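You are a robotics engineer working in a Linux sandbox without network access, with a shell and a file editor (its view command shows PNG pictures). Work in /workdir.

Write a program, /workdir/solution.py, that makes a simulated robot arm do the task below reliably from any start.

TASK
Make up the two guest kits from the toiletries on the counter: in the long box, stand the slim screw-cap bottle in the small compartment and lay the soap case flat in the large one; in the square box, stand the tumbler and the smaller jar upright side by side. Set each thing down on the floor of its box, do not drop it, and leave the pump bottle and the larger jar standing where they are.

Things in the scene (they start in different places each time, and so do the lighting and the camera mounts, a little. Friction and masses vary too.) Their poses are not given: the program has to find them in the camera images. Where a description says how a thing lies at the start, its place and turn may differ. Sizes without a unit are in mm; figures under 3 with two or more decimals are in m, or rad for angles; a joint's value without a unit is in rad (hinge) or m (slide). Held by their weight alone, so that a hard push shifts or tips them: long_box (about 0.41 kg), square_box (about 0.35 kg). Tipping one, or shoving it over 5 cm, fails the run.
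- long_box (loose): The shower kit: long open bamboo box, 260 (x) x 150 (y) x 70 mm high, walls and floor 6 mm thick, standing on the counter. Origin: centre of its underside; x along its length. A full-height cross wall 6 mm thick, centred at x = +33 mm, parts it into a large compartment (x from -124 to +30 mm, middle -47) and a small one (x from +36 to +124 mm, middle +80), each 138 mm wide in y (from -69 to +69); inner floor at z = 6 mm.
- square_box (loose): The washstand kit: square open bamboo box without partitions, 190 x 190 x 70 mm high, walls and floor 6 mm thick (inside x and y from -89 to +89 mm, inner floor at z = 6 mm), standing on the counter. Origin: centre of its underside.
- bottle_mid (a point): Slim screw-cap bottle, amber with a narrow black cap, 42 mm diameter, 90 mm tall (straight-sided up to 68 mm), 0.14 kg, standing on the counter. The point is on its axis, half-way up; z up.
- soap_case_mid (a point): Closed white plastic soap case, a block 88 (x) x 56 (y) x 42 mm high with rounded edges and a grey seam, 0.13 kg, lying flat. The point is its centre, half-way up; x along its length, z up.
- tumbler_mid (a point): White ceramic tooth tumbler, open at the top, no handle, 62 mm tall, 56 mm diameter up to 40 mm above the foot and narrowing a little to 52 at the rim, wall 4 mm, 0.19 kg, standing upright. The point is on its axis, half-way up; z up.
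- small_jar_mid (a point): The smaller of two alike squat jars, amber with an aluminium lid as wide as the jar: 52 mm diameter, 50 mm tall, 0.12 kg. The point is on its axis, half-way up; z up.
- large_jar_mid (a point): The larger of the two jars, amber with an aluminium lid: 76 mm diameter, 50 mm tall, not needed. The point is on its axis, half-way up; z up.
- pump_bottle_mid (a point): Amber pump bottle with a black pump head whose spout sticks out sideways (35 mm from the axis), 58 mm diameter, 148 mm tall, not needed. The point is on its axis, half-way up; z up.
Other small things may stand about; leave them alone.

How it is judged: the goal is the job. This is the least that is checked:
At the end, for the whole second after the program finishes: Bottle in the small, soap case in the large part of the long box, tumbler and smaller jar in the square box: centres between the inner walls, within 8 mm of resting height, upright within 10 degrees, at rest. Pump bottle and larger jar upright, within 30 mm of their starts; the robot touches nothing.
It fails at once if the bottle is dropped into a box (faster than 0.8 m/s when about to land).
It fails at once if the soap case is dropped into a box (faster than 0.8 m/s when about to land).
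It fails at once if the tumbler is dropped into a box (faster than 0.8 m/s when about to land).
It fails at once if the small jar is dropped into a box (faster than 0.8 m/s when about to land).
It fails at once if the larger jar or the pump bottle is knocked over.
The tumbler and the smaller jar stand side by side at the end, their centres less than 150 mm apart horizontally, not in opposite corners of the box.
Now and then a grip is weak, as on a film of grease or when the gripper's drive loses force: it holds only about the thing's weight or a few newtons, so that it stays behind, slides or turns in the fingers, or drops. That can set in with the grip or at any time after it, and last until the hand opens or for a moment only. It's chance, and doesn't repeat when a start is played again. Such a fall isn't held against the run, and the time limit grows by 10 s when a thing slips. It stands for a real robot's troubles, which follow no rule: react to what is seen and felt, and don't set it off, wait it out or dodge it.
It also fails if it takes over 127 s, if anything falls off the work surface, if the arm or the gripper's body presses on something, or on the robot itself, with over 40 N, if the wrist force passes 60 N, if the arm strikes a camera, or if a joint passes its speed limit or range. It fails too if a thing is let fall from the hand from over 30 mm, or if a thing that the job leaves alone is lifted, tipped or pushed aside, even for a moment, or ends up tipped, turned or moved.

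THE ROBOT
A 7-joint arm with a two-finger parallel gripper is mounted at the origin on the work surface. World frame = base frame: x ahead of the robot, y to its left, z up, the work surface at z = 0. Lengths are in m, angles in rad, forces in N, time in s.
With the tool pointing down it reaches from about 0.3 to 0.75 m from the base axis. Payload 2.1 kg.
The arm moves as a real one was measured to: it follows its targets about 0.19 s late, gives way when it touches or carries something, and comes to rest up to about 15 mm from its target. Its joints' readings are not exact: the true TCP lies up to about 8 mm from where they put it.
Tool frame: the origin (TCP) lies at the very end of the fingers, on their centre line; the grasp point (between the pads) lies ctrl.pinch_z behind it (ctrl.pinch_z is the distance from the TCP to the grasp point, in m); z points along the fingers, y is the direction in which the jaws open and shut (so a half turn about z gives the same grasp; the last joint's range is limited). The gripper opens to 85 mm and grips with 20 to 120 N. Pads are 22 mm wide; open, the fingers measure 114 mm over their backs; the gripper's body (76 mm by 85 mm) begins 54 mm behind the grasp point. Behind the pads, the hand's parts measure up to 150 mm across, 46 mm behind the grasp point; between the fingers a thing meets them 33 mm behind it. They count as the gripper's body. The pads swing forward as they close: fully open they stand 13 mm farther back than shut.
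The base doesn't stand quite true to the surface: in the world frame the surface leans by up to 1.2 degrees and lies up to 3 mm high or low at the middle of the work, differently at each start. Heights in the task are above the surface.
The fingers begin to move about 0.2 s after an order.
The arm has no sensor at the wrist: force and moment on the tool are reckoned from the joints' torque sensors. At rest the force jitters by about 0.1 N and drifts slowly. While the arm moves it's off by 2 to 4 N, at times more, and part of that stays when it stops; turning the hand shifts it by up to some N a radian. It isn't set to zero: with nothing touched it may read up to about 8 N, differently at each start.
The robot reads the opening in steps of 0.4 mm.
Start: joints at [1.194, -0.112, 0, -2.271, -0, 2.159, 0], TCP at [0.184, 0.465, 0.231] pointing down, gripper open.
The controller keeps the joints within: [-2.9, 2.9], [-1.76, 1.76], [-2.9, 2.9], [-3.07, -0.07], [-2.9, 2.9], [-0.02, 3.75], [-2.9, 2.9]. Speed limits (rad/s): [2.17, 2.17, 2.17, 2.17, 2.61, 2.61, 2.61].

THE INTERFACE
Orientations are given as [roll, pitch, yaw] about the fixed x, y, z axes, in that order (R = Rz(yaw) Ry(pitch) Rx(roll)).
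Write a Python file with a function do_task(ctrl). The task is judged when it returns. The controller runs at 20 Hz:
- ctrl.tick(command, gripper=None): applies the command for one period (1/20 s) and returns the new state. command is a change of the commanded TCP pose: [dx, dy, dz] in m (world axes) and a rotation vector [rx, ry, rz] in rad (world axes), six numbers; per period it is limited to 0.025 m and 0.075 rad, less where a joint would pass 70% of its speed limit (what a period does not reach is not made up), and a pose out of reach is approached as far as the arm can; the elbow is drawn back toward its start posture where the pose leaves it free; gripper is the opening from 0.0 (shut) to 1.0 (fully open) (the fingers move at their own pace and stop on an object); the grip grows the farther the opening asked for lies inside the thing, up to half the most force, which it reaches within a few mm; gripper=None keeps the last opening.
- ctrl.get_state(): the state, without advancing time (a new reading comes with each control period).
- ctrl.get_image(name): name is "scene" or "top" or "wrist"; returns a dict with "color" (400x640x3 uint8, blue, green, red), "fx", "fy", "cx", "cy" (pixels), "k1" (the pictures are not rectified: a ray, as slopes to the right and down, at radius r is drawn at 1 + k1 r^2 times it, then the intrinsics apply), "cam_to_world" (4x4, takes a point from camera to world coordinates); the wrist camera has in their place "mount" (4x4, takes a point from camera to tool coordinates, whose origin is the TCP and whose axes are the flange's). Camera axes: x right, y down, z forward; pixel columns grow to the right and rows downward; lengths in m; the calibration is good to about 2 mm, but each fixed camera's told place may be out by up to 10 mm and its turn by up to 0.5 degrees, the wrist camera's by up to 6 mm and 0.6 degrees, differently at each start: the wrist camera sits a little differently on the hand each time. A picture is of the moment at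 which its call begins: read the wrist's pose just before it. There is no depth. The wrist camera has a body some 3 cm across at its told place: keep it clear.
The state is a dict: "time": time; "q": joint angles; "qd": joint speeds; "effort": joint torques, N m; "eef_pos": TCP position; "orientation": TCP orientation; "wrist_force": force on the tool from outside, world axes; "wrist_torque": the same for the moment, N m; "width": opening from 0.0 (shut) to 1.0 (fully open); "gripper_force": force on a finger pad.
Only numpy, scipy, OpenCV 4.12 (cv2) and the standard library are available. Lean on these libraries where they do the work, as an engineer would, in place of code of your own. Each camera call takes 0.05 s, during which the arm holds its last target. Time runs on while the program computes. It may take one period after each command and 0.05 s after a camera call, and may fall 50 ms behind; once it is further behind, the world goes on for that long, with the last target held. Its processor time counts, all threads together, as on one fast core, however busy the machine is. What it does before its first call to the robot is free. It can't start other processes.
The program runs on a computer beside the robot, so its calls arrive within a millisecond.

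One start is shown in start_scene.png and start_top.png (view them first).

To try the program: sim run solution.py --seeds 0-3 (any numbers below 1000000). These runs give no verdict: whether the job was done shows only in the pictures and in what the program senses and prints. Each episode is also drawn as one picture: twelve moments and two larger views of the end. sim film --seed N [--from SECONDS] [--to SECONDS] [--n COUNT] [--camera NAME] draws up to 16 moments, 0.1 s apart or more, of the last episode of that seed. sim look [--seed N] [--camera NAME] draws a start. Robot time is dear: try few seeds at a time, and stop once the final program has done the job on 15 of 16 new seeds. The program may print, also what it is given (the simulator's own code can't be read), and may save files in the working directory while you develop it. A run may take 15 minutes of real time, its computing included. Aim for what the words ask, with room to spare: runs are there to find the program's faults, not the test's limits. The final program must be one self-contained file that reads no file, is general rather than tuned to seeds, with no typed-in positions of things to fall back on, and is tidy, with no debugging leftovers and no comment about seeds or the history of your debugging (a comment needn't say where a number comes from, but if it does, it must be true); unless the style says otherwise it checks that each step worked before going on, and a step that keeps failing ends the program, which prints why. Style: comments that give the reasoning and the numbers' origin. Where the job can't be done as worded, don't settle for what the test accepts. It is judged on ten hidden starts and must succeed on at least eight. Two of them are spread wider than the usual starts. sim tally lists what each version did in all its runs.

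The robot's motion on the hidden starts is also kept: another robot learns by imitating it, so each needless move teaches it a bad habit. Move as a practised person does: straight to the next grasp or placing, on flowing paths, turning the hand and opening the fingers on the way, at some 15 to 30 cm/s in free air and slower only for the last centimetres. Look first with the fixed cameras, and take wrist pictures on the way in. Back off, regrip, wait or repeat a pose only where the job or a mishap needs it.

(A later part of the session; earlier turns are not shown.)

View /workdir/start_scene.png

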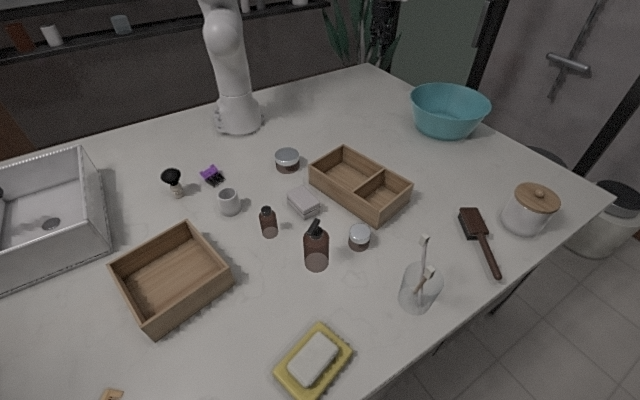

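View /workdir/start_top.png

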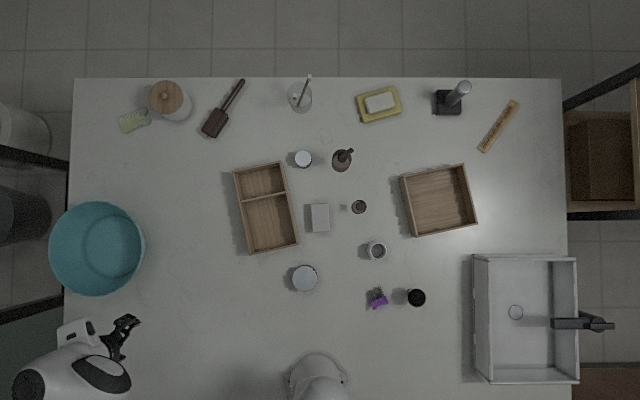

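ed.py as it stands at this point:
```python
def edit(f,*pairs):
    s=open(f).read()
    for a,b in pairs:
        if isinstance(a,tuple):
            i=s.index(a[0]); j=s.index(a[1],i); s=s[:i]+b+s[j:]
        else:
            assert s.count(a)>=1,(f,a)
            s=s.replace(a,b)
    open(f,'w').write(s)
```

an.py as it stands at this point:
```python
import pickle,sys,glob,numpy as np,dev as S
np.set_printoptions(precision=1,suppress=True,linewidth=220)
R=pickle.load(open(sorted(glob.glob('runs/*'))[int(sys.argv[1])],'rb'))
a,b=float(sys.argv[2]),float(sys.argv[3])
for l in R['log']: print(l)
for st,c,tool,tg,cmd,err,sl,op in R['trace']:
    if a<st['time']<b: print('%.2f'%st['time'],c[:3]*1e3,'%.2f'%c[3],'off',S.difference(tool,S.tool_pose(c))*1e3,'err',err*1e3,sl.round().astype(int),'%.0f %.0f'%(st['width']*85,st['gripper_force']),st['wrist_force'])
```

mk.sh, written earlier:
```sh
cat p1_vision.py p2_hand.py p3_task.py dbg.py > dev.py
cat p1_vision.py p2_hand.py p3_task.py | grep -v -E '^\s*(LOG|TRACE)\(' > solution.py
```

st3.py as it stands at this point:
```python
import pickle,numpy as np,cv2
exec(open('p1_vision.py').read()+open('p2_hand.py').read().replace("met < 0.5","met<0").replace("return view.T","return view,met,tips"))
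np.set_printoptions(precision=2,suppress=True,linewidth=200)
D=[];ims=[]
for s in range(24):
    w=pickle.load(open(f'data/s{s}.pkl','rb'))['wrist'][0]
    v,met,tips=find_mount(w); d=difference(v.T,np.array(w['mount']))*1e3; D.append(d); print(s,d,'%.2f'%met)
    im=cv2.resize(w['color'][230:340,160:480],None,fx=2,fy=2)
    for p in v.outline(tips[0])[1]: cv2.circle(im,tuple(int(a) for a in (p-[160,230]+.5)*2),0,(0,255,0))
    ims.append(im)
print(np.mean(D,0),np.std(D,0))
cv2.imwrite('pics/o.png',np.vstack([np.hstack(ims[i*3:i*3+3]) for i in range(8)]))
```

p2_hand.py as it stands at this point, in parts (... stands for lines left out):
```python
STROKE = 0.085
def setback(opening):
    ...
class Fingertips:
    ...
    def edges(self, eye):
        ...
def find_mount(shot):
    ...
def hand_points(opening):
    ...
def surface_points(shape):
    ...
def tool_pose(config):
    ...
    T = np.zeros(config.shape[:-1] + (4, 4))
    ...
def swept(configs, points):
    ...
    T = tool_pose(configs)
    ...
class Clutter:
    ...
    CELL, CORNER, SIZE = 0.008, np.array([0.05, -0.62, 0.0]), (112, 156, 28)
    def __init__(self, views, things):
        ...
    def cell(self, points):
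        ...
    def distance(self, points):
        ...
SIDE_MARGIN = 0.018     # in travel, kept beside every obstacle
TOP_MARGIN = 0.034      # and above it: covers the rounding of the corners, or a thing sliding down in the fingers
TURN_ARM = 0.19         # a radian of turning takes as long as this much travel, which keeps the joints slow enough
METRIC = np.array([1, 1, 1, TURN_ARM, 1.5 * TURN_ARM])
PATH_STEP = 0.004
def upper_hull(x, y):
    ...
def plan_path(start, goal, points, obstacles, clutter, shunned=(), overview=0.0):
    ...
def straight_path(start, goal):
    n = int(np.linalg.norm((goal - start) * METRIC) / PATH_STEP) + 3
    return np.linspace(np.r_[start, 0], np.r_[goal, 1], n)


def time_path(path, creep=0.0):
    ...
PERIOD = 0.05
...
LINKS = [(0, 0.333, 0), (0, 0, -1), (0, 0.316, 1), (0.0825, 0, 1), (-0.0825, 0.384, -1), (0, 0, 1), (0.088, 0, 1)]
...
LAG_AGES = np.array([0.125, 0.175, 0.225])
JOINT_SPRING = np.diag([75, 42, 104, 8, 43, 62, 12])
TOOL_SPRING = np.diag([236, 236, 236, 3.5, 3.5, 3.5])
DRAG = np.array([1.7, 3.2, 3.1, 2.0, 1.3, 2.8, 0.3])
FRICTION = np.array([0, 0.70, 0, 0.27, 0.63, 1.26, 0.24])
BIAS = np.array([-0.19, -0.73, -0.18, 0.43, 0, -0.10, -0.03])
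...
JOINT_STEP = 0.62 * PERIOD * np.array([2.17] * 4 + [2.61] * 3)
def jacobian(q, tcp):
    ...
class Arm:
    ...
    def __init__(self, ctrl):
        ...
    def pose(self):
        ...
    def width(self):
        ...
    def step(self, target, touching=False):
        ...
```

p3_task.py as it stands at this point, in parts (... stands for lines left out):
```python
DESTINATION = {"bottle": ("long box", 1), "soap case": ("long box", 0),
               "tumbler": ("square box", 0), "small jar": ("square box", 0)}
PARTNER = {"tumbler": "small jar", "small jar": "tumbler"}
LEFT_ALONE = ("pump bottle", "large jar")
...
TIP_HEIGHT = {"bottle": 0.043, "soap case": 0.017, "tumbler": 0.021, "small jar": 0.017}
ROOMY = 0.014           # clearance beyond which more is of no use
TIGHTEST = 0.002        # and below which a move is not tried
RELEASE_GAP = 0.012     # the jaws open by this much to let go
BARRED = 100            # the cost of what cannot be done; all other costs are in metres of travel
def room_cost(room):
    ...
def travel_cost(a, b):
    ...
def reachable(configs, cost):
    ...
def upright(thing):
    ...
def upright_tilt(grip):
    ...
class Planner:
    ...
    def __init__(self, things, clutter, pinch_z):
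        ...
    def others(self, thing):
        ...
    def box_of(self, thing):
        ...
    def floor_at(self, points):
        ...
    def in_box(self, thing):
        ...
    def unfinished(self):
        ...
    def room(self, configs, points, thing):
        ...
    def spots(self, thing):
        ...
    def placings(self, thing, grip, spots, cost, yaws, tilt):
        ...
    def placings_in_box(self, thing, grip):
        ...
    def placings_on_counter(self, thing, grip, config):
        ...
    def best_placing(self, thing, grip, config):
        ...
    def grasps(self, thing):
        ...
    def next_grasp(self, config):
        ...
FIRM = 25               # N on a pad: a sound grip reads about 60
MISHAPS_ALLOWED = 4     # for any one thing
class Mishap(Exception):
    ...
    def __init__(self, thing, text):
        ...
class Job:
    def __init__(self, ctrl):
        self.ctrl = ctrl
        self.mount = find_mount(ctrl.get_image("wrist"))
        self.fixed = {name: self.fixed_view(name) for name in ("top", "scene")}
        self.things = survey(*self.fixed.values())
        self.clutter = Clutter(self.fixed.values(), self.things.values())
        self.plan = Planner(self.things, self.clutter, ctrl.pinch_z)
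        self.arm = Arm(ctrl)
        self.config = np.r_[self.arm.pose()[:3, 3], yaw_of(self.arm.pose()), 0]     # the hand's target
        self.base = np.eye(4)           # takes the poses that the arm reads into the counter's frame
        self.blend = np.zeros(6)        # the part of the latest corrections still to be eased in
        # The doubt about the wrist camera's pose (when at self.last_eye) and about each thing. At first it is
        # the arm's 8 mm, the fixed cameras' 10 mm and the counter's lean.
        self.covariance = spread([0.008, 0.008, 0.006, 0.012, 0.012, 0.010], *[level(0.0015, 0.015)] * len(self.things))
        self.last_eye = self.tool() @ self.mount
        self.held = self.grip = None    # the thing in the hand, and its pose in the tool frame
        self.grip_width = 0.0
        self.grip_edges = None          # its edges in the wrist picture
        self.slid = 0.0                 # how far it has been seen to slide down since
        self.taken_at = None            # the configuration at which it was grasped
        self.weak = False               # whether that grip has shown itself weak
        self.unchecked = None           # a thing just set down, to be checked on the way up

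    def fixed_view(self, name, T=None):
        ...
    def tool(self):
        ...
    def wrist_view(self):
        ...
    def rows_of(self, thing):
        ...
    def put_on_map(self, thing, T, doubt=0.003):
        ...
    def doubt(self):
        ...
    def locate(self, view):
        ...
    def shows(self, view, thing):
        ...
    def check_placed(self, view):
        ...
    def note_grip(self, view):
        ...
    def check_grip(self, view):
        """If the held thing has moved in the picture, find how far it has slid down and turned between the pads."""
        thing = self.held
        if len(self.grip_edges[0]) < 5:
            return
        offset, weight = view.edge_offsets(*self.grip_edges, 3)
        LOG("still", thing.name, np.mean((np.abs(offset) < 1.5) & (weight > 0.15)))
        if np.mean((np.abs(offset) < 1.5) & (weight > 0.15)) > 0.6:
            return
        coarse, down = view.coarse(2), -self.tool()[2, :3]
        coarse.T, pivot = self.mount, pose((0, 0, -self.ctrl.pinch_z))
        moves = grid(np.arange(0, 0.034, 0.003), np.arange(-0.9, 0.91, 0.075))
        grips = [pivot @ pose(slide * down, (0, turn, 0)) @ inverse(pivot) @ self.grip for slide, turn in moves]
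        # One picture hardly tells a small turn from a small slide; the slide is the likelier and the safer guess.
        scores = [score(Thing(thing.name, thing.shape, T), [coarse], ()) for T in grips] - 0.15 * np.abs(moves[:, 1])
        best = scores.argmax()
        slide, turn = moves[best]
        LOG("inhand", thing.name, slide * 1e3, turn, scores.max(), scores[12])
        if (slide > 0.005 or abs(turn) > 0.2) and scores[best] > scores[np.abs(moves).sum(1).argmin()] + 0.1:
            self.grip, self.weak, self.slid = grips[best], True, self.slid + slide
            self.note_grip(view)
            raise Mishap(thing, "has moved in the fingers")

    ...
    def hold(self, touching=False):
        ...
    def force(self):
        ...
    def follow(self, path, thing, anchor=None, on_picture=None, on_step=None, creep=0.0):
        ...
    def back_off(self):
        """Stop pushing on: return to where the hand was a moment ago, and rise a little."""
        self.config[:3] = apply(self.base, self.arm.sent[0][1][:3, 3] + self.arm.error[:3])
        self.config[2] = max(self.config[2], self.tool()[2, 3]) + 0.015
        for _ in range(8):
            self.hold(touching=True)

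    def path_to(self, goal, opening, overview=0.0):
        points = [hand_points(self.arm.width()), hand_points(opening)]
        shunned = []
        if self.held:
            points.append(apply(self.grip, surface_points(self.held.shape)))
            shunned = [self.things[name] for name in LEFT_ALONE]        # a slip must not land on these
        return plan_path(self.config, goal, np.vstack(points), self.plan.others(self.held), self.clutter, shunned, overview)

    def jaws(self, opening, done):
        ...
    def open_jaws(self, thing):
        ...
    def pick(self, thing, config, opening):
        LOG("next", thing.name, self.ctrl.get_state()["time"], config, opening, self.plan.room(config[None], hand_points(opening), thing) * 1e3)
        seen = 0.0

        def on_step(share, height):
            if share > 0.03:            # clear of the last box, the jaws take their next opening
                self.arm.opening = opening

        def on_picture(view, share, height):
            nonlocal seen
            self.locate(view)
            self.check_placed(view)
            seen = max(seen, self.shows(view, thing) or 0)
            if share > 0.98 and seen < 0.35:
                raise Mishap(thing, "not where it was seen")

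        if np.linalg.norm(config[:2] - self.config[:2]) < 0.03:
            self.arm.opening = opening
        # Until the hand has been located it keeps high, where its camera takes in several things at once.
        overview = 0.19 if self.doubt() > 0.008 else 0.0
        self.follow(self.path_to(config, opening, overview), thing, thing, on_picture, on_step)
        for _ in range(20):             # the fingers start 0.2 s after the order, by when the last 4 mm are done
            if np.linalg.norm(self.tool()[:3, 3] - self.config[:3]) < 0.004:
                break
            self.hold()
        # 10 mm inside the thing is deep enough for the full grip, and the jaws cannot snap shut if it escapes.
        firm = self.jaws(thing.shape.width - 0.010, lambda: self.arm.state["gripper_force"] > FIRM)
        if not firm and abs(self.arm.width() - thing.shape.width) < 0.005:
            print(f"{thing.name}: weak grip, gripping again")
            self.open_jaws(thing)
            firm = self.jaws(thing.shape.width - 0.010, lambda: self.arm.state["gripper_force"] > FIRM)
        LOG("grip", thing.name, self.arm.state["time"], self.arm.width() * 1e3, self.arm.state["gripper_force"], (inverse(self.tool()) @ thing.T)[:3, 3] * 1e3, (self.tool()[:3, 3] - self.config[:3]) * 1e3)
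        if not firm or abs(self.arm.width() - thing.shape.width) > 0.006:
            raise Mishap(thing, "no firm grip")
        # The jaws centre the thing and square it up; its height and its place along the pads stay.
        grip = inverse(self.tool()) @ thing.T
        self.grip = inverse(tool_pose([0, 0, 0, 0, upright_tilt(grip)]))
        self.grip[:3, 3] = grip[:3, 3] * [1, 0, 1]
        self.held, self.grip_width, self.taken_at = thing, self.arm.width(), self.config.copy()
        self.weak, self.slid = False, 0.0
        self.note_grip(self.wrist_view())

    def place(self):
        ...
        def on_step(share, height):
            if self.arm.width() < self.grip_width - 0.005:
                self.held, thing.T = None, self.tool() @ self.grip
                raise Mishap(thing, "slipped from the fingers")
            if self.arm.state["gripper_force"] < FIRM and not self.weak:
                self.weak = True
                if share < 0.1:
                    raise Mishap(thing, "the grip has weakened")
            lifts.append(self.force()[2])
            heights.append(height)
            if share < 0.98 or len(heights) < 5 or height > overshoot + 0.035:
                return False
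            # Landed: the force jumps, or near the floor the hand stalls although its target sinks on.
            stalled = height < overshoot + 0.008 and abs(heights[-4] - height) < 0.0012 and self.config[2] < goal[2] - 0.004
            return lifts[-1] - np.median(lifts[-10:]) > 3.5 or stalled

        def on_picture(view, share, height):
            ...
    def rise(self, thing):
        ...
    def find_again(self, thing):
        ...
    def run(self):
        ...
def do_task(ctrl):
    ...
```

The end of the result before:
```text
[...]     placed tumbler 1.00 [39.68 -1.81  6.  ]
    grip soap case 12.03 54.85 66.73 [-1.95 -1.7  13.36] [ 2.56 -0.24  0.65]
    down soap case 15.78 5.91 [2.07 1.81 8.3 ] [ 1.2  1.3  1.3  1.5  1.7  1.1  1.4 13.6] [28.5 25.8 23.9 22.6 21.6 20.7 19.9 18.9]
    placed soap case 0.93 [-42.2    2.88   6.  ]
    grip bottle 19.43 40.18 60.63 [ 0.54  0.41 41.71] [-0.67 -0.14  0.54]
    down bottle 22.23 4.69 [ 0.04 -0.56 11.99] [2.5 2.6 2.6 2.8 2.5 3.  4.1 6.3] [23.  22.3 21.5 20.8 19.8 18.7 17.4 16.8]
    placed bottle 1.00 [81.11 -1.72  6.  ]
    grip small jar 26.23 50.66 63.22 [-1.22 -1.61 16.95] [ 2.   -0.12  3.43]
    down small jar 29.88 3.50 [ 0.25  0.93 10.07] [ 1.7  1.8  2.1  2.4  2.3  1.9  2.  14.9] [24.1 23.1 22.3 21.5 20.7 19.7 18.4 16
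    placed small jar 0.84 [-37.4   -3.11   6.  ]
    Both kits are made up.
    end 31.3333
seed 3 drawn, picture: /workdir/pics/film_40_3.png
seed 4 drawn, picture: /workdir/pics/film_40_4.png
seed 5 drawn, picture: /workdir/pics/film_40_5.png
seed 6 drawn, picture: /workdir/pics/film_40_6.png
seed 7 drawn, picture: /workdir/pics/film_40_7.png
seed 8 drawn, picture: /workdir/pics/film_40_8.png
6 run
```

```bash
cd /workdir; cat > an2.py <<'E'
import pickle,sys,glob,numpy as np,dev as S
np.set_printoptions(precision=0,suppress=True,linewidth=220)
for f in sorted(glob.glob('runs/*')):
  R=pickle.load(open(f,'rb'))
  if len(sys.argv)>1 and not any(sys.argv[1] in l for l in R['log']): continue
  for l in R['log']:
    if l.startswith('mishap'):
        print(f,l); t=float(l.split()[-1])
        for st,c,tool,tg,cmd,err,sl,op in R['trace']:
            if t-.5<st['time']<t+float(sys.argv[2] if len(sys.argv)>2 else 2.2): print('%.2f'%st['time'],c[:3]*1e3,tool[:3,3]*1e3,'op %.0f w %.1f F %.1f'%(op*1e3,st['width']*85,st['gripper_force']),st['wrist_force'])
        break
E
python3 an2.py; sim tally
```

View /workdir/pics/film_40_6.png

```text
runs/r1799215537_28802.pkl mishap soap case: the grip has weakened 25.67
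25.22 [461.  16.  13.] [463.  16.  12.] op 46 w 54.8 F 64.6 [0. 2. 2.]
25.32 [461.  16.  15.] [464.  16.  13.] op 46 w 54.8 F 64.6 [-0.  3.  1.]
25.37 [461.  16.  16.] [464.  16.  13.] op 46 w 54.8 F 64.6 [-0.  3.  1.]
25.42 [461.  16.  20.] [464.  16.  13.] op 46 w 54.8 F 64.6 [0. 3. 1.]
25.47 [461.  16.  25.] [464.  16.  13.] op 46 w 54.8 F 64.6 [-0.  3.  1.]
25.52 [461.  17.  31.] [464.  16.  13.] op 46 w 54.8 F 64.6 [-0.  3. -0.]
25.57 [462.  17.  38.] [464.  16.  15.] op 46 w 54.8 F 64.4 [ 1.  3. -1.]
25.62 [462.  18.  47.] [464.  15.  18.] op 46 w 55.5 F 28.2 [ 1.  3. -1.]
25.67 [462.  20.  56.] [464.  15.  23.] op 46 w 55.5 F 9.8 [ 1.  3. -2.]
25.72 [462.  20.  55.] [464.  14.  29.] op 46 w 54.8 F 69.7 [ 0.  2. -2.]
25.77 [462.  20.  53.] [464.  14.  37.] op 46 w 54.8 F 69.7 [ 0.  1. -1.]
25.82 [462.  19.  49.] [466.  15.  46.] op 46 w 54.8 F 69.7 [1. 2. 1.]
25.87 [462.  18.  45.] [469.  16.  52.] op 46 w 54.8 F 69.9 [1. 2. 2.]
25.92 [462.  18.  39.] [469.  17.  54.] op 46 w 54.8 F 69.9 [1. 2. 2.]
25.97 [462.  17.  35.] [468.  18.  54.] op 46 w 54.8 F 69.9 [0. 2. 1.]
26.02 [461.  17.  31.] [466.  18.  51.] op 46 w 54.8 F 69.9 [0. 2. 1.]
26.07 [461.  17.  27.] [464.  19.  47.] op 46 w 54.8 F 69.9 [-0.  3.  0.]
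26.12 [461.  16.  24.] [461.  18.  42.] op 46 w 54.8 F 69.9 [ 0.  3. -0.]
26.17 [461.  16.  21.] [459.  18.  37.] op 46 w 54.8 F 69.9 [ 0.  3. -1.]
26.27 [461.  16.  18.] [457.  16.  26.] op 46 w 54.8 F 69.9 [ 1.  2. -0.]
26.32 [461.  16.  16.] [456.  16.  22.] op 46 w 54.8 F 69.9 [ 0.  2. -1.]
26.37 [461.  16.  14.] [455.  16.  18.] op 46 w 54.8 F 69.9 [ 1.  2. -0.]
26.42 [461.  16.  12.] [455.  15.  16.] op 46 w 54.8 F 69.9 [ 1.  2. -0.]
26.47 [461.  16.  10.] [456.  15.  14.] op 46 w 54.8 F 71.9 [-2.  2. 13.]
26.52 [458.  16.  38.] [458.  15.  15.] op 46 w 54.8 F 70.0 [1. 2. 0.]
26.57 [458.  16.  38.] [458.  15.  14.] op 46 w 54.8 F 70.0 [-0.  2.  1.]
26.62 [458.  16.  38.] [459.  15.  15.] op 46 w 54.8 F 70.0 [-0.  2. -1.]
26.67 [458.  16.  38.] [459.  15.  18.] op 46 w 54.8 F 70.0 [-0.  2. -2.]
26.72 [458.  16.  38.] [460.  15.  22.] op 46 w 54.8 F 70.0 [ 1.  2. -0.]
26.77 [458.  16.  38.] [461.  15.  26.] op 46 w 54.8 F 70.0 [ 1.  2. -0.]
26.82 [458.  16.  38.] [462.  16.  30.] op 46 w 54.8 F 70.0 [1. 2. 0.]
26.87 [458.  16.  38.] [463.  16.  33.] op 46 w 54.8 F 70.0 [0. 3. 1.]
26.92 [458.  16.  37.] [464.  16.  35.] op 46 w 54.8 F 70.0 [0. 3. 0.]
26.97 [459.  16.  35.] [464.  16.  36.] op 46 w 54.8 F 70.0 [-0.  2.  0.]
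27.02 [460.  16.  32.] [464.  17.  36.] op 46 w 54.8 F 70.0 [-0.  2. -1.]
27.07 [460.  16.  28.] [464.  17.  36.] op 46 w 54.8 F 70.0 [-0.  2.  0.]
27.12 [461.  16.  25.] [463.  17.  35.] op 46 w 54.8 F 70.0 [0. 2. 0.]
27.17 [461.  16.  22.] [462.  17.  33.] op 46 w 54.8 F 70.0 [1. 2. 1.]
27.22 [461.  16.  19.] [461.  17.  31.] op 46 w 54.8 F 70.0 [1. 2. 1.]
27.27 [461.  16.  17.] [459.  17.  28.] op 46 w 54.8 F 70.0 [1. 2. 1.]
27.32 [461.  16.  15.] [458.  17.  26.] op 46 w 54.8 F 70.0 [1. 2. 1.]
27.37 [461.  16.  14.] [457.  17.  23.] op 46 w 54.8 F 70.0 [0. 2. 1.]
27.47 [461.  16.  11.] [456.  16.  17.] op 46 w 54.8 F 70.0 [1. 2. 1.]
27.52 [461.  16.   9.] [456.  16.  15.] op 46 w 54.8 F 70.0 [1. 2. 0.]
27.57 [461.  16.   7.] [456.  16.  14.] op 46 w 54.8 F 71.8 [-2.  2. 12.]
27.62 [461.  16.   6.] [458.  16.  14.] op 46 w 54.8 F 70.0 [1. 3. 1.]
27.67 [461.  16.   4.] [459.  16.  14.] op 46 w 54.8 F 71.0 [-1.  2.  8.]
27.72 [461.  16.  12.] [460.  16.  14.] op 68 w 54.8 F 70.6 [-1.  2.  6.]
27.77 [461.  16.  12.] [461.  16.  14.] op 68 w 54.8 F 70.6 [-1.  3.  3.]
27.82 [461.  16.  12.] [461.  16.  14.] op 68 w 54.8 F 70.1 [-0.  3.  1.]
27.87 [461.  16.  12.] [461.  16.  14.] op 68 w 54.8 F 70.1 [-0.  3.  1.]
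runs/r1799215542_28805.pkl mishap bottle: the grip has weakened 24.75
24.30 [696.   3.  41.] [695.   2.  43.] op 32 w 51.0 F 0.0 [-6.  2. -1.]
24.35 [696.   3.  41.] [695.   2.  43.] op 32 w 43.3 F 0.0 [-6.  3. -1.]
24.40 [696.   3.  41.] [696.   2.  44.] op 32 w 40.2 F 62.0 [-6.  2. -0.]
24.50 [696.   3.  43.] [696.   2.  44.] op 32 w 40.2 F 62.0 [-6.  2. -2.]
24.55 [696.   3.  45.] [696.   2.  44.] op 32 w 40.2 F 62.0 [-5.  3. -2.]
24.60 [696.   3.  48.] [696.   2.  44.] op 32 w 40.2 F 62.3 [-5.  3. -2.]
24.65 [696.   3.  53.] [696.   2.  44.] op 32 w 40.2 F 62.0 [-5.  3. -2.]
24.70 [696.   3.  59.] [696.   2.  44.] op 32 w 40.5 F 48.3 [-5.  3. -2.]
24.75 [696.   3.  67.] [697.   2.  45.] op 32 w 41.2 F 11.6 [-5.  3. -3.]
24.80 [696.   3.  69.] [697.   2.  48.] op 32 w 39.8 F 51.3 [-5.  3. -4.]
24.85 [696.   3.  70.] [697.   2.  52.] op 32 w 39.8 F 65.4 [-5.  2. -4.]
24.90 [696.   3.  74.] [698.   1.  57.] op 32 w 39.8 F 65.4 [-5.  3. -4.]
24.95 [696.   3.  79.] [698.   1.  62.] op 32 w 39.8 F 65.4 [-5.  3. -3.]
25.00 [696.   3.  85.] [698.   1.  67.] op 32 w 39.8 F 65.5 [-6.  3. -2.]
25.05 [696.   3.  92.] [698.   1.  72.] op 32 w 39.8 F 65.5 [-5.  3. -3.]
25.10 [696.   3. 101.] [698.   1.  77.] op 32 w 39.8 F 65.5 [-5.  2. -4.]
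25.15 [696.   3. 108.] [698.   0.  83.] op 32 w 39.8 F 65.5 [-4.  3. -4.]
25.20 [696.   3. 115.] [699.   0.  90.] op 32 w 39.8 F 65.5 [-5.  3. -4.]
25.25 [696.   3. 120.] [699.   0.  97.] op 32 w 39.8 F 65.5 [-6.  3. -3.]
25.41 [696.   3. 125.] [700.   0. 119.] op 32 w 39.8 F 65.5 [-5.  2. -1.]
25.46 [696.   3. 127.] [700.   0. 124.] op 32 w 39.8 F 65.5 [-5.  2. -2.]
25.51 [696.   3. 128.] [700.   1. 127.] op 32 w 39.8 F 65.5 [-5.  2. -3.]
25.56 [696.   3. 126.] [700.   1. 129.] op 32 w 39.8 F 65.5 [-5.  2. -3.]
25.61 [696.   3. 124.] [699.   1. 130.] op 32 w 39.8 F 65.5 [-5.  2. -3.]
25.66 [696.   3. 120.] [699.   1. 130.] op 32 w 39.8 F 65.5 [-4.  3. -3.]
25.71 [696.   3. 115.] [699.   2. 129.] op 32 w 39.8 F 65.5 [-4.  3. -2.]
25.76 [696.   3. 109.] [697.   2. 127.] op 32 w 39.8 F 65.5 [-4.  2. -1.]
25.86 [696.   3.  97.] [695.   3. 118.] op 32 w 39.8 F 65.6 [-4.  3. -1.]
25.91 [696.   3.  89.] [695.   3. 113.] op 32 w 39.8 F 65.6 [-4.  3. -1.]
25.96 [696.   3.  82.] [694.   3. 107.] op 32 w 39.8 F 65.6 [-4.  3. -1.]
26.01 [696.   3.  75.] [694.   3. 100.] op 32 w 39.8 F 65.6 [-5.  4. -1.]
26.06 [696.   3.  70.] [694.   3.  92.] op 32 w 39.8 F 65.6 [-5.  3. -3.]
26.11 [696.   3.  65.] [694.   4.  84.] op 32 w 39.8 F 65.6 [-4.  3. -1.]
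26.16 [696.   3.  61.] [694.   4.  76.] op 32 w 39.8 F 65.6 [-4.  3. -2.]
26.21 [696.   3.  58.] [694.   4.  69.] op 32 w 39.8 F 65.6 [-4.  2. -4.]
26.26 [696.   3.  55.] [694.   4.  62.] op 32 w 39.8 F 65.6 [-4.  2. -4.]
26.31 [696.   3.  52.] [694.   5.  57.] op 32 w 39.8 F 65.6 [-4.  2. -4.]
26.36 [696.   3.  50.] [694.   5.  53.] op 32 w 39.8 F 65.6 [-5.  3. -4.]
26.41 [696.   3.  48.] [694.   5.  50.] op 32 w 39.8 F 65.6 [-5.  3. -4.]
26.46 [696.   3.  46.] [694.   5.  48.] op 32 w 39.8 F 65.6 [-5.  3. -4.]
26.51 [696.   3.  44.] [694.   5.  47.] op 32 w 39.8 F 65.6 [-6.  2. -3.]
26.56 [696.   3.  42.] [695.   5.  47.] op 32 w 39.8 F 65.6 [-6.  2. -3.]
26.61 [696.   3.  41.] [695.   5.  47.] op 32 w 39.8 F 65.6 [-6.  2. -3.]
26.66 [696.   3.  39.] [695.   5.  47.] op 32 w 39.8 F 65.7 [-6.  3. -2.]
26.71 [696.   3.  45.] [695.   5.  47.] op 54 w 39.8 F 65.8 [-6.  3. -0.]
26.76 [696.   3.  45.] [696.   5.  47.] op 54 w 39.8 F 65.9 [-7.  3. -0.]
26.81 [696.   3.  45.] [696.   5.  47.] op 54 w 39.8 F 65.7 [-6.  3. -2.]
26.86 [696.   3.  45.] [696.   5.  47.] op 54 w 39.8 F 65.8 [-6.  3. -2.]
26.91 [696.   3.  45.] [696.   5.  47.] op 54 w 45.8 F 0.0 [-6.  3. -2.]
version 1, cap.py: 2 runs, on seeds 0-1; peak wrist force 0 N, highest fall 0 mm, largest shift of a thing to be left alone 0 mm
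version 2, exp1.py: 2 runs, on seeds 0-1; peak wrist force 2 N, highest fall 0 mm, largest shift of a thing to be left alone 0 mm
version 3, cap.py: 24 runs, on seeds 0-23; peak wrist force 0 N, highest fall 0 mm, largest shift of a thing to be left alone 0 mm
version 4, dev.py: 2 runs, on seeds 0-1; peak wrist force 28 N, highest fall 1 mm, largest shift of a thing to be left alone 0 mm
version 5, exp2.py: 1 runs, on seeds 3; peak wrist force 2 N, highest fall 0 mm, largest shift of a thing to be left alone 0 mm
version 6, dev.py: 3 runs, on seeds 0-2; peak wrist force 11 N, highest fall 1 mm, largest shift of a thing to be left alone 0 mm
version 7, dev.py: 6 runs, on seeds 3-8; peak wrist force 12 N, highest fall 0 mm, largest shift of a thing to be left alone 0 mm
The program as it stands hasn't run.
```

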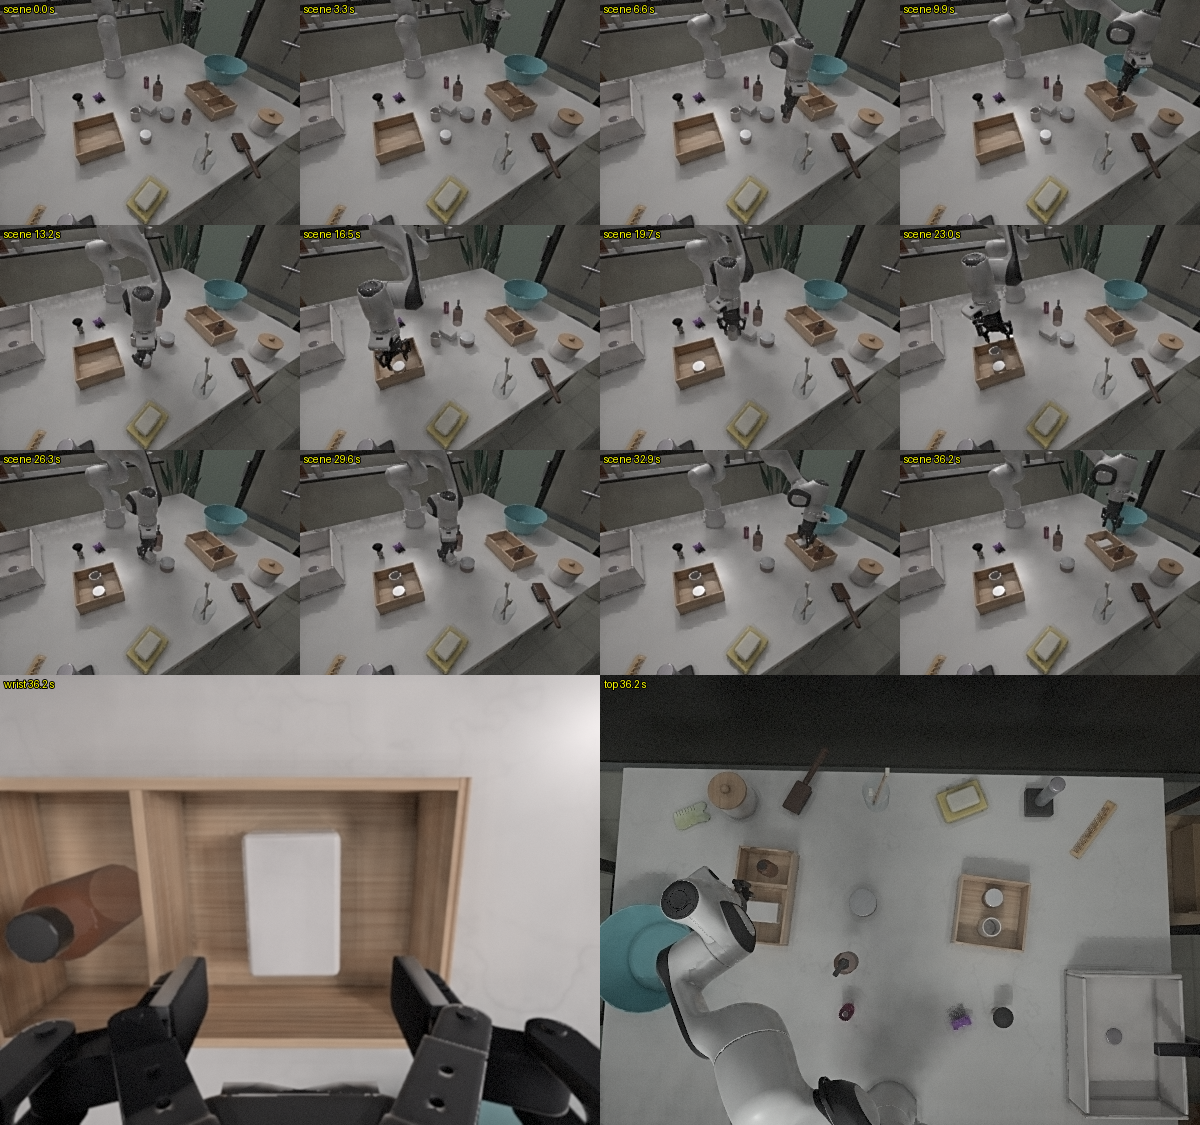

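```bash
cd /workdir; python3 - <<'E'
from ed import edit
edit('p2_hand.py',
("    n = int(np.linalg.norm((goal - start) * METRIC) / PATH_STEP) + 3\n    return np.linspace(np.r_[start, 0], np.r_[goal, 1], n)",
 '    """For moves up or down, which have no crossing still to do."""\n    n = int(np.linalg.norm((goal - start) * METRIC) / PATH_STEP) + 3\n    return np.linspace(np.r_[start, 1], np.r_[goal, 1], n)'))
edit('p3_task.py',
("    def path_to(self, goal, opening, overview=0.0):\n","""    def path_to(self, goal, opening, overview=0.0):
        if np.linalg.norm(((goal - self.config) * METRIC)[[0, 1, 3, 4]]) < 0.012:
            return straight_path(self.config, goal)
"""),
("        seen = 0.0\n","        matches = []\n"),
("""            seen = max(seen, self.shows(view, thing) or 0)
            if share > 0.98 and seen < 0.35:
""","""            matches.extend(m for m in [self.shows(view, thing)] if m is not None)
            if share > 0.98 and matches and max(matches) < 0.35:
"""),
("            nonlocal seen\n",""),
("""        if np.linalg.norm(config[:2] - self.config[:2]) < 0.03:
            self.arm.opening = opening
""",""),
("            self.grip, self.weak, self.slid = grips[best], True, self.slid + slide\n",
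 "            self.grip, self.slid = grips[best], self.slid + slide\n            # A dip of the grip's force that has passed explains a small slide; otherwise the pads are slippery.\n            self.weak = self.weak or self.slid > 0.012 or min(self.pad_forces) > FIRM\n"),
("        self.weak, self.slid = False, 0.0\n","        self.weak, self.slid, self.pad_forces = False, 0.0, [self.arm.state[\"gripper_force\"]]\n"),
("        self.weak = False               # whether","        self.pad_forces = []            # the force on the pads since then, period by period\n        self.weak = False               # whether"),
("""            if self.arm.state["gripper_force"] < FIRM and not self.weak:
""","""            self.pad_forces.append(self.arm.state["gripper_force"])
            if max(self.pad_forces[-4:]) < FIRM and not self.weak:
"""),
)
E
sh mk.sh; cat > inj.py <<'E'

_tick={}
_place=Job.place
def place(s):
    plan=_tick.setdefault('p',dict(DROPS))
    if s.held.name in plan:
        frac=plan.pop(s.held.name); a=s.config[:2].copy(); b=s.plan.best_placing(s.held,s.grip,s.config)[0][:2]; real=s.ctrl.tick; st={'n':0}
        def tick(c,g=None):
            if st['n'] or np.linalg.norm(s.tool()[:2,3]-a)>frac*np.linalg.norm(b-a): st['n']+=1
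            return real(c,g+0.22 if 0<st['n']<6 else g)
        s.ctrl.tick=tick
    _place(s)
Job.place=place
E
(cat dev.py; echo "DROPS={'bottle':0.35,'small jar':0.3}"; cat inj.py) > t1.py; mv runs/* old/; sim run t1.py --seeds 9-10 | cut -c1-130 | grep -v -E '^    (down|grip)'
```

```text
seed 9: ran (48.74 s, 5.14 s of it while the program computed)
  peaks (forces smoothed over 0.04 s; joint_speed as a share of its limit): {'wrist_N': 10.76, 'joint_speed': 0.52}
  printed:
    next tumbler 2.25 [0.47 0.1  0.02 1.22 0.  ] 0.08 [30.72]
    inhand tumbler 0.00 0.07 0.26 0.03
    inhand tumbler 3.00 0.15 0.31 0.09
    next bottle 9.37 [ 0.61 -0.    0.04  0.7   0.  ] 0.06 [29.37]
    placed tumbler 0.93 [  3.13 -37.57   6.  ]
    inhand bottle 33.00 0.82 -0.22 -0.47
    bottle: has moved in the fingers
    bottle: slipped from the fingers
    next soap case 17.58 [ 0.49 -0.05  0.01  0.1   0.  ] 0.08 [38.23]
    soap case: the grip has weakened
    soap case: slipped from the fingers
    next soap case 25.07 [ 0.49 -0.07  0.01  0.06  0.  ] 0.08 [30.82]
    next small jar 31.27 [ 0.55 -0.16  0.01 -1.05  0.  ] 0.07 [10.41]
    placed soap case 0.95 [-46.68  -2.72   6.  ]
    inhand small jar 3.00 -0.00 0.62 0.46
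    small jar: slipped from the fingers
    next bottle 40.54 [ 0.61 -0.19  0.04 -1.4   0.  ] 0.06 [9.37]
    Stopped: no room to take the small jar
    end 47.4417
seed 10: ran (61.85 s, 10.35 s of it while the program computed)
  peaks (forces smoothed over 0.04 s; joint_speed as a share of its limit): {'wrist_N': 20.16, 'joint_speed': 0.58}
  printed:
    next bottle 3.79 [0.53 0.15 0.04 0.17 0.  ] 0.06 [22.88]
    bottle: slipped from the fingers
    next small jar 14.11 [0.52 0.06 0.01 0.17 0.  ] 0.07 [56.56]
    inhand small jar 3.00 -0.08 0.07 0.01
    small jar: slipped from the fingers
    next tumbler 24.03 [ 0.7  -0.13  0.02  0.18  0.  ] 0.08 [36.18]
    next soap case 30.71 [ 0.67 -0.01  0.01 -0.77  0.  ] 0.08 [8.71]
    placed tumbler 0.95 [40.72 -2.71  6.  ]
    inhand soap case 3.00 0.22 0.31 0.22
    inhand soap case 18.00 -0.00 0.32 0.20
    soap case: has moved in the fingers
    inhand soap case 0.00 -0.00 0.27 0.27
    inhand soap case 3.00 -0.08 0.37 0.28
    next small jar 40.32 [ 0.6  -0.13  0.01 -1.74  0.65] 0.07 [19.03]
    placed soap case 0.76 [-45.28   1.02   6.  ]
    next bottle 48.62 [ 0.58  0.33  0.01 -1.85  0.  ] 0.06 [5.7]
    placed small jar 0.91 [-30.59  -7.94   6.  ]
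    bottle: no firm grip
    Stopped: no room to take the bottle
    end 60.4333
seed 9 drawn, picture: /workdir/pics/film_42_9.png
seed 10 drawn, picture: /workdir/pics/film_42_10.png
2 run
```

View /workdir/pics/film_42_9.png

View /workdir/pics/film_42_10.png

```bash
cd /workdir; for i in 0 1; do python3 an.py $i 0 0 | grep -E '^(cand|mishap|grip|down|next|still tum|still soap)' | cut -c1-110; echo; done; python3 - <<'E'
import pickle,glob,numpy as np
np.set_printoptions(precision=0,suppress=True)
R=pickle.load(open(sorted(glob.glob('runs/*'))[0],'rb'))
for st,c,tool,tg,cmd,err,sl,op in R['trace']:
    if 20<st['time']<23.5: print('%.2f'%st['time'],c[:3]*1e3,tool[:3,3]*1e3,'op %.0f w %.1f F %.1f'%(op*1e3,st['width']*85,st['gripper_force']),st['wrist_force'])
E
```

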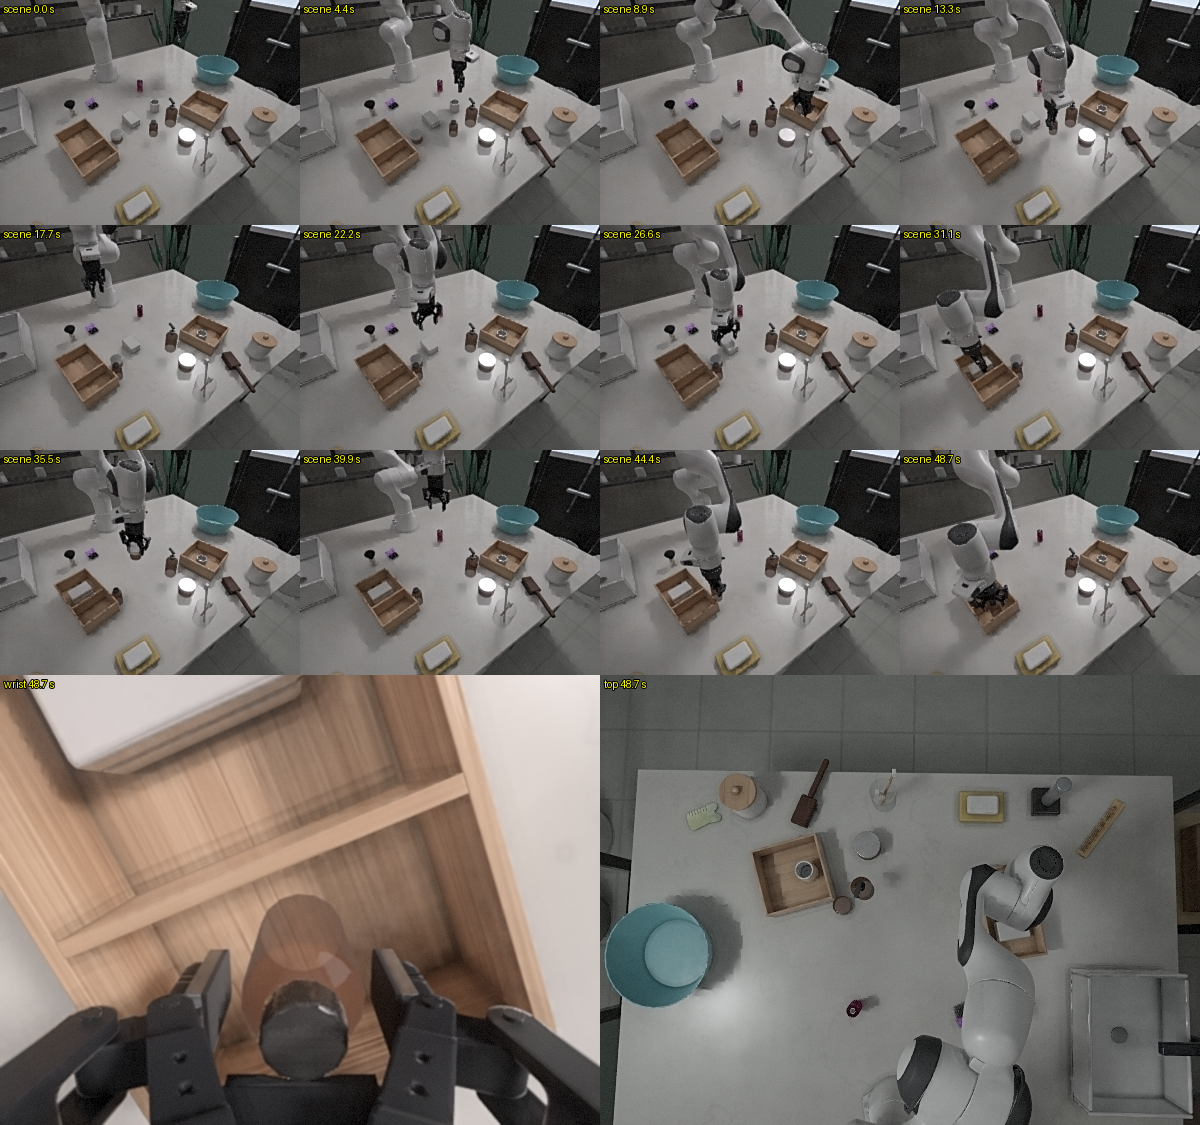

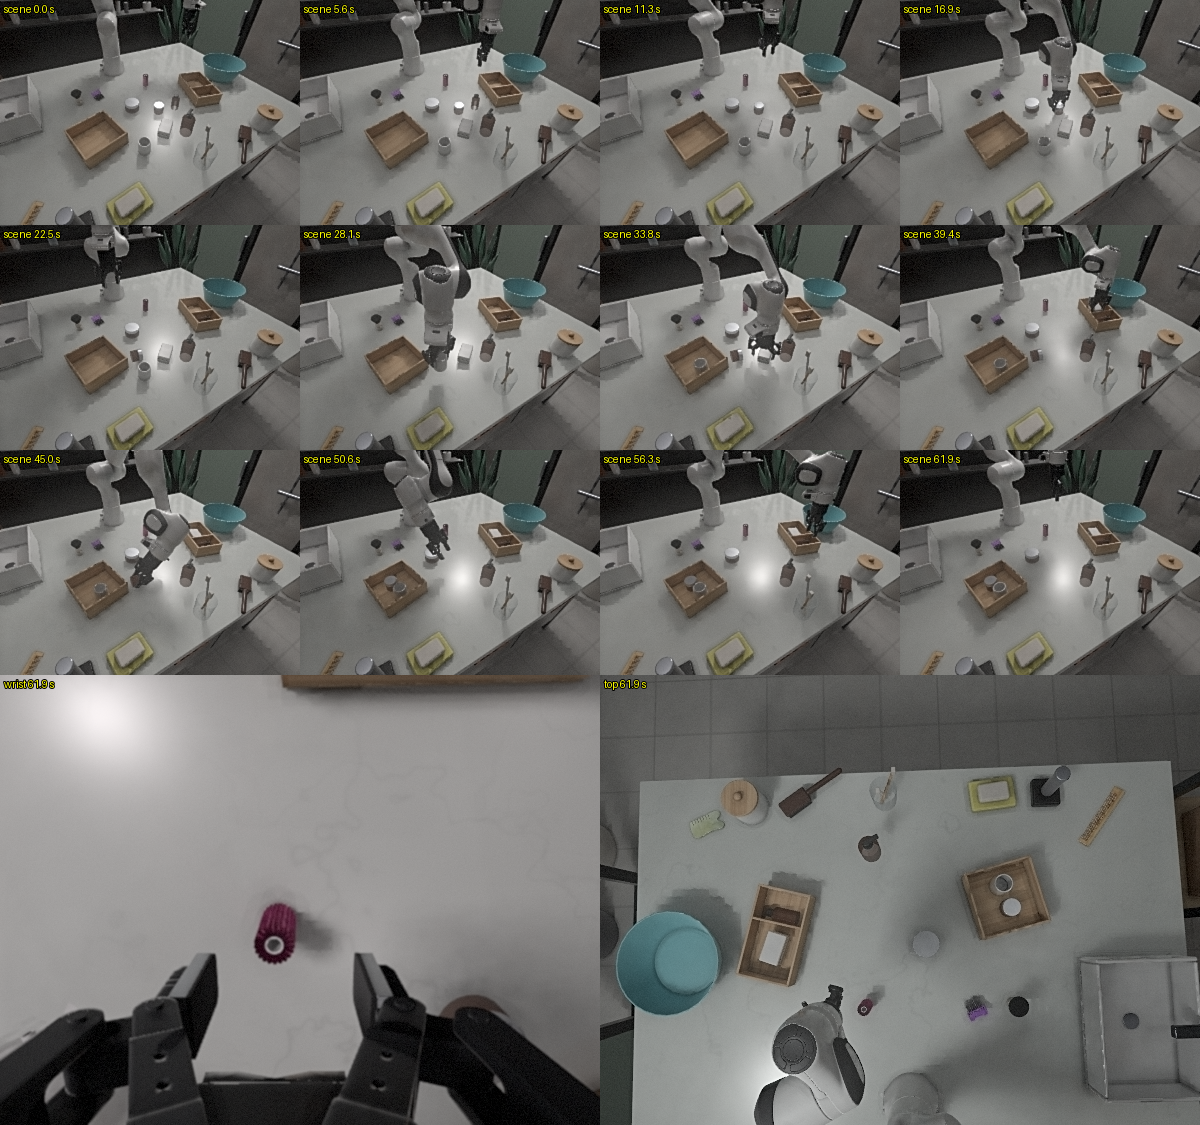

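```text
next bottle 3.79 [0.53 0.15 0.04 0.17 0.  ] 0.06 [22.88]
grip bottle 7.44 40.18 61.29 [-1.86  0.83 42.52] [1.72 0.9  1.35]
mishap bottle: slipped from the fingers 9.04
cand [0.54 0.36 0.01] [0. 0. 1.] 0.17
cand [0.54 0.38 0.01] [0. 0. 1.] 0.09
cand [0.54 0.33 0.01] [0. 0. 1.] 0.11
cand [0.59 0.36 0.01] [0. 0. 1.] 0.07
cand [0.54 0.3  0.01] [0. 0. 1.] 0.01
cand [0.57 0.29 0.03] [0.28 0.96 0.  ] 0.39
cand [0.58 0.32 0.03] [0.28 0.96 0.  ] 0.31
cand [0.5  0.38 0.03] [-0.95  0.31  0.  ] 0.29
cand [0.54 0.32 0.03] [-0.  1.  0.] 0.29
cand [0.57 0.27 0.03] [0.31 0.95 0.  ] 0.31
next small jar 14.11 [0.52 0.06 0.01 0.17 0.  ] 0.07 [56.56]
grip small jar 16.81 50.66 63.24 [-0.99  0.19 17.17] [0.92 0.29 3.65]
mishap small jar: slipped from the fingers 18.46
cand [ 0.6  -0.11  0.  ] [0. 0. 1.] 0.10
cand [ 0.74 -0.15  0.  ] [0. 0. 1.] 0.10
cand [ 0.69 -0.03  0.  ] [0. 0. 1.] 0.08
cand [ 0.64 -0.09  0.  ] [0. 0. 1.] 0.01
cand [ 0.66 -0.07  0.  ] [0. 0. 1.] 0.05
cand [ 0.59 -0.14  0.03] [0.22 0.97 0.  ] 0.45
cand [ 0.6  -0.11  0.03] [-0.08 -1.    0.  ] 0.43
cand [ 0.57 -0.28  0.03] [0.95 0.3  0.  ] 0.13
cand [ 0.57 -0.27  0.03] [-0.96 -0.28  0.  ] 0.19
cand [ 0.66 -0.3   0.03] [-1.   -0.01  0.  ] 0.12
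next tumbler 24.03 [ 0.7  -0.13  0.02  0.18  0.  ] 0.08 [36.18]
grip tumbler 27.33 53.45 65.68 [-0.36 -0.44 20.98] [ 0.39 -0.32  4.27]
still tumbler 0.89
still tumbler 0.70
still tumbler 0.93
still tumbler 0.96
down tumbler 30.23 3.34 [ 1.67 -0.46 15.34] [2.4 2.6 2.5 2.7 4.9 4.3 5.1 7.4] [20.5 19.7 18.8 17.7 16.4 15.4 1
next soap case 30.71 [ 0.67 -0.01  0.01 -0.77  0.  ] 0.08 [8.71]
grip soap case 34.26 55.55 61.93 [-29.29   0.34  17.52] [ 2.51 -1.92  5.05]
still soap case 1.00
still soap case 1.00
still soap case 0.89
still soap case 0.56
still soap case 0.11
mishap soap case: has moved in the fingers 36.61
still soap case 1.00
still soap case 0.14
still soap case 0.00
down soap case 39.88 -14.73 [ 1.51  0.1  11.11] [2.8 2.5 2.8 2.6 2.3 2.8 5.9 6.8] [26.2 24.5 22.7 20.9 19.1 17
next small jar 40.32 [ 0.6  -0.13  0.01 -1.74  0.65] 0.07 [19.03]
grip small jar 44.72 50.31 62.89 [16.35  0.95 -1.97] [1.12 0.08 1.22]
down small jar 48.32 25.97 [ 7.19  1.39 13.54] [4.2 3.  1.9 1.8 0.9 7.1 8.  8.6] [94.6 86.6 77.4 59.3 51.4 44.
next bottle 48.62 [ 0.58  0.33  0.01 -1.85  0.  ] 0.06 [5.7]
grip bottle 54.82 32.14 0.00 [ 46.71   2.4  -18.34] [ 2.93  0.99 -2.68]
mishap bottle: no firm grip 54.82
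cand [0.58 0.37 0.01] [0. 0. 1.] 0.13
cand [0.63 0.34 0.  ] [0. 0. 1.] -0.07
cand [0.58 0.35 0.01] [0. 0. 1.] 0.04
cand [0.56 0.32 0.01] [0. 0. 1.] 0.01
cand [0.61 0.26 0.  ] [0. 0. 1.] -0.01
cand [0.55 0.3  0.03] [0.31 0.95 0.  ] 0.54
cand [0.56 0.32 0.03] [0.28 0.96 0.  ] 0.52
cand [0.55 0.28 0.03] [0.31 0.95 0.  ] 0.51
cand [0.46 0.32 0.03] [-0.96  0.27  0.  ] 0.30
cand [0.43 0.32 0.03] [-0.96  0.29  0.  ] 0.14

next tumbler 2.25 [0.47 0.1  0.02 1.22 0.  ] 0.08 [30.72]
grip tumbler 5.65 54.85 64.12 [-0.74 -1.9  17.23] [2.05 0.03 0.51]
still tumbler 0.75
still tumbler 0.40
still tumbler 0.45
still tumbler 0.65
still tumbler 0.80
down tumbler 9.07 3.08 [-0.42  0.59 12.46] [-4.6 -4.5 -4.5 -4.9 -4.6 -5.  -4.3  2.7] [23.3 22.3 21.3 20.2 18.8
next bottle 9.37 [ 0.61 -0.    0.04  0.7   0.  ] 0.06 [29.37]
grip bottle 12.77 40.18 61.77 [-1.08  0.03 44.36] [0.74 0.51 3.19]
mishap bottle: has moved in the fingers 14.22
mishap bottle: slipped from the fingers 14.39
cand [ 0.61 -0.19  0.  ] [0. 0. 1.] 0.59
cand [ 0.58 -0.24  0.01] [0. 0. 1.] -0.13
cand [ 0.64 -0.24  0.01] [0. 0. 1.] 0.04
cand [ 0.65 -0.3   0.01] [0. 0. 1.] 0.03
cand [ 0.6  -0.18  0.  ] [0. 0. 1.] 0.03
next soap case 17.58 [ 0.49 -0.05  0.01  0.1   0.  ] 0.08 [38.23]
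grip soap case 20.08 54.85 65.51 [-0.32  0.05 15.98] [0.3  0.12 3.27]
mishap soap case: the grip has weakened 20.48
mishap soap case: slipped from the fingers 20.73
cand [ 0.49 -0.07  0.  ] [0. 0. 1.] 0.58
cand [ 0.51 -0.08  0.  ] [0. 0. 1.] 0.31
cand [ 0.5  -0.12  0.  ] [0. 0. 1.] 0.25
cand [ 0.5  -0.17  0.  ] [0. 0. 1.] 0.17
cand [ 0.47 -0.07  0.  ] [0. 0. 1.] 0.26
next soap case 25.07 [ 0.49 -0.07  0.01  0.06  0.  ] 0.08 [30.82]
grip soap case 27.57 54.85 65.63 [-0.54 -0.2  16.92] [ 0.51 -0.18  4.2 ]
still soap case 0.90
still soap case 0.70
still soap case 0.70
still soap case 0.80
still soap case 0.90
down soap case 30.98 2.52 [-0.17  0.63 10.1 ] [-4.2 -3.4 -3.3 -3.1 -3.1 -2.9 -3.2  6.2] [22.5 21.5 20.7 20.  1
next small jar 31.27 [ 0.55 -0.16  0.01 -1.05  0.  ] 0.07 [10.41]
grip small jar 34.02 50.66 63.23 [-1.18  0.97 16.47] [ 1.4  -0.56  2.95]
mishap small jar: slipped from the fingers 36.33
cand [0.51 0.19 0.  ] [0. 0. 1.] 0.13
cand [0.55 0.16 0.  ] [0. 0. 1.] 0.16
cand [0.53 0.22 0.  ] [0. 0. 1.] 0.09
cand [0.52 0.21 0.  ] [0. 0. 1.] 0.09
cand [0.52 0.23 0.  ] [0. 0. 1.] 0.07
cand [0.57 0.15 0.03] [-0.8  0.6  0. ] 0.32
cand [0.6  0.28 0.03] [-0.95 -0.31  0.  ] 0.13
cand [0.61 0.34 0.03] [ 0.6 -0.8  0. ] 0.15
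cand [0.61 0.25 0.03] [-0.95 -0.31  0.  ] 0.07
cand [0.61 0.31 0.03] [-0.96 -0.28  0.  ] 0.20
next bottle 40.54 [ 0.61 -0.19  0.04 -1.4   0.  ] 0.06 [9.37]
grip bottle 43.84 40.18 61.02 [ 0.67  0.98 43.49] [0.72 0.54 2.32]
down bottle 47.14 4.57 [ 1.08 -0.96 13.89] [-3.5 -4.  -3.9 -3.5 -3.1 -1.8 -0.7  1.5] [22.7 21.8 21.  19.9 18.6

20.01 [ 438. -153.  190.] [ 476. -169.  180.] op 64 w 63.9 F 0.0 [2. 7. 3.]
20.06 [ 426. -148.  194.] [ 465. -163.  185.] op 64 w 63.9 F 0.0 [3. 8. 4.]
20.11 [ 415. -143.  199.] [ 454. -158.  190.] op 64 w 63.9 F 0.0 [3. 8. 4.]
20.16 [ 404. -138.  204.] [ 443. -152.  194.] op 64 w 63.9 F 0.0 [3. 8. 4.]
20.21 [ 393. -133.  208.] [ 431. -146.  198.] op 64 w 63.9 F 0.0 [3. 6. 5.]
20.26 [ 382. -128.  213.] [ 420. -141.  202.] op 64 w 63.9 F 0.0 [3. 8. 4.]
20.31 [ 373. -123.  217.] [ 409. -136.  206.] op 64 w 63.9 F 0.0 [2. 8. 3.]
20.36 [ 364. -119.  220.] [ 398. -131.  210.] op 64 w 63.9 F 0.0 [2. 8. 3.]
20.41 [ 356. -116.  223.] [ 387. -127.  214.] op 64 w 63.9 F 0.0 [2. 8. 4.]
20.46 [ 349. -113.  226.] [ 377. -122.  218.] op 64 w 63.9 F 0.0 [2. 8. 4.]
20.51 [ 344. -110.  228.] [ 368. -118.  222.] op 64 w 63.9 F 0.0 [3. 8. 5.]
20.56 [ 338. -108.  231.] [ 360. -115.  225.] op 64 w 63.9 F 0.0 [2. 8. 5.]
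20.61 [ 334. -106.  232.] [ 352. -112.  227.] op 64 w 63.9 F 0.0 [2. 8. 4.]
20.66 [ 330. -104.  234.] [ 346. -109.  229.] op 64 w 63.9 F 0.0 [1. 8. 4.]
20.71 [ 327. -102.  235.] [ 340. -107.  231.] op 64 w 63.9 F 0.0 [1. 8. 4.]
20.76 [ 324. -101.  236.] [ 336. -105.  232.] op 64 w 63.9 F 0.0 [2. 8. 3.]
20.81 [ 321. -100.  237.] [ 332. -104.  233.] op 64 w 63.9 F 0.0 [2. 7. 3.]
20.86 [319. -99. 238.] [ 328. -103.  233.] op 64 w 63.9 F 0.0 [3. 7. 3.]
20.91 [317. -98. 239.] [ 325. -102.  234.] op 64 w 63.9 F 0.0 [3. 7. 3.]
20.96 [316. -97. 240.] [ 323. -101.  234.] op 64 w 63.9 F 0.0 [3. 7. 3.]
21.01 [315. -97. 240.] [ 321. -100.  235.] op 64 w 63.9 F 0.0 [3. 7. 3.]
21.06 [315. -97. 240.] [319. -99. 235.] op 64 w 63.9 F 0.0 [2. 7. 4.]
21.11 [315. -97. 240.] [318. -99. 236.] op 64 w 63.9 F 0.0 [2. 7. 4.]
21.16 [315. -97. 240.] [317. -99. 236.] op 64 w 63.9 F 0.0 [3. 7. 3.]
21.21 [315. -97. 240.] [317. -99. 236.] op 64 w 63.9 F 0.0 [3. 7. 4.]
```

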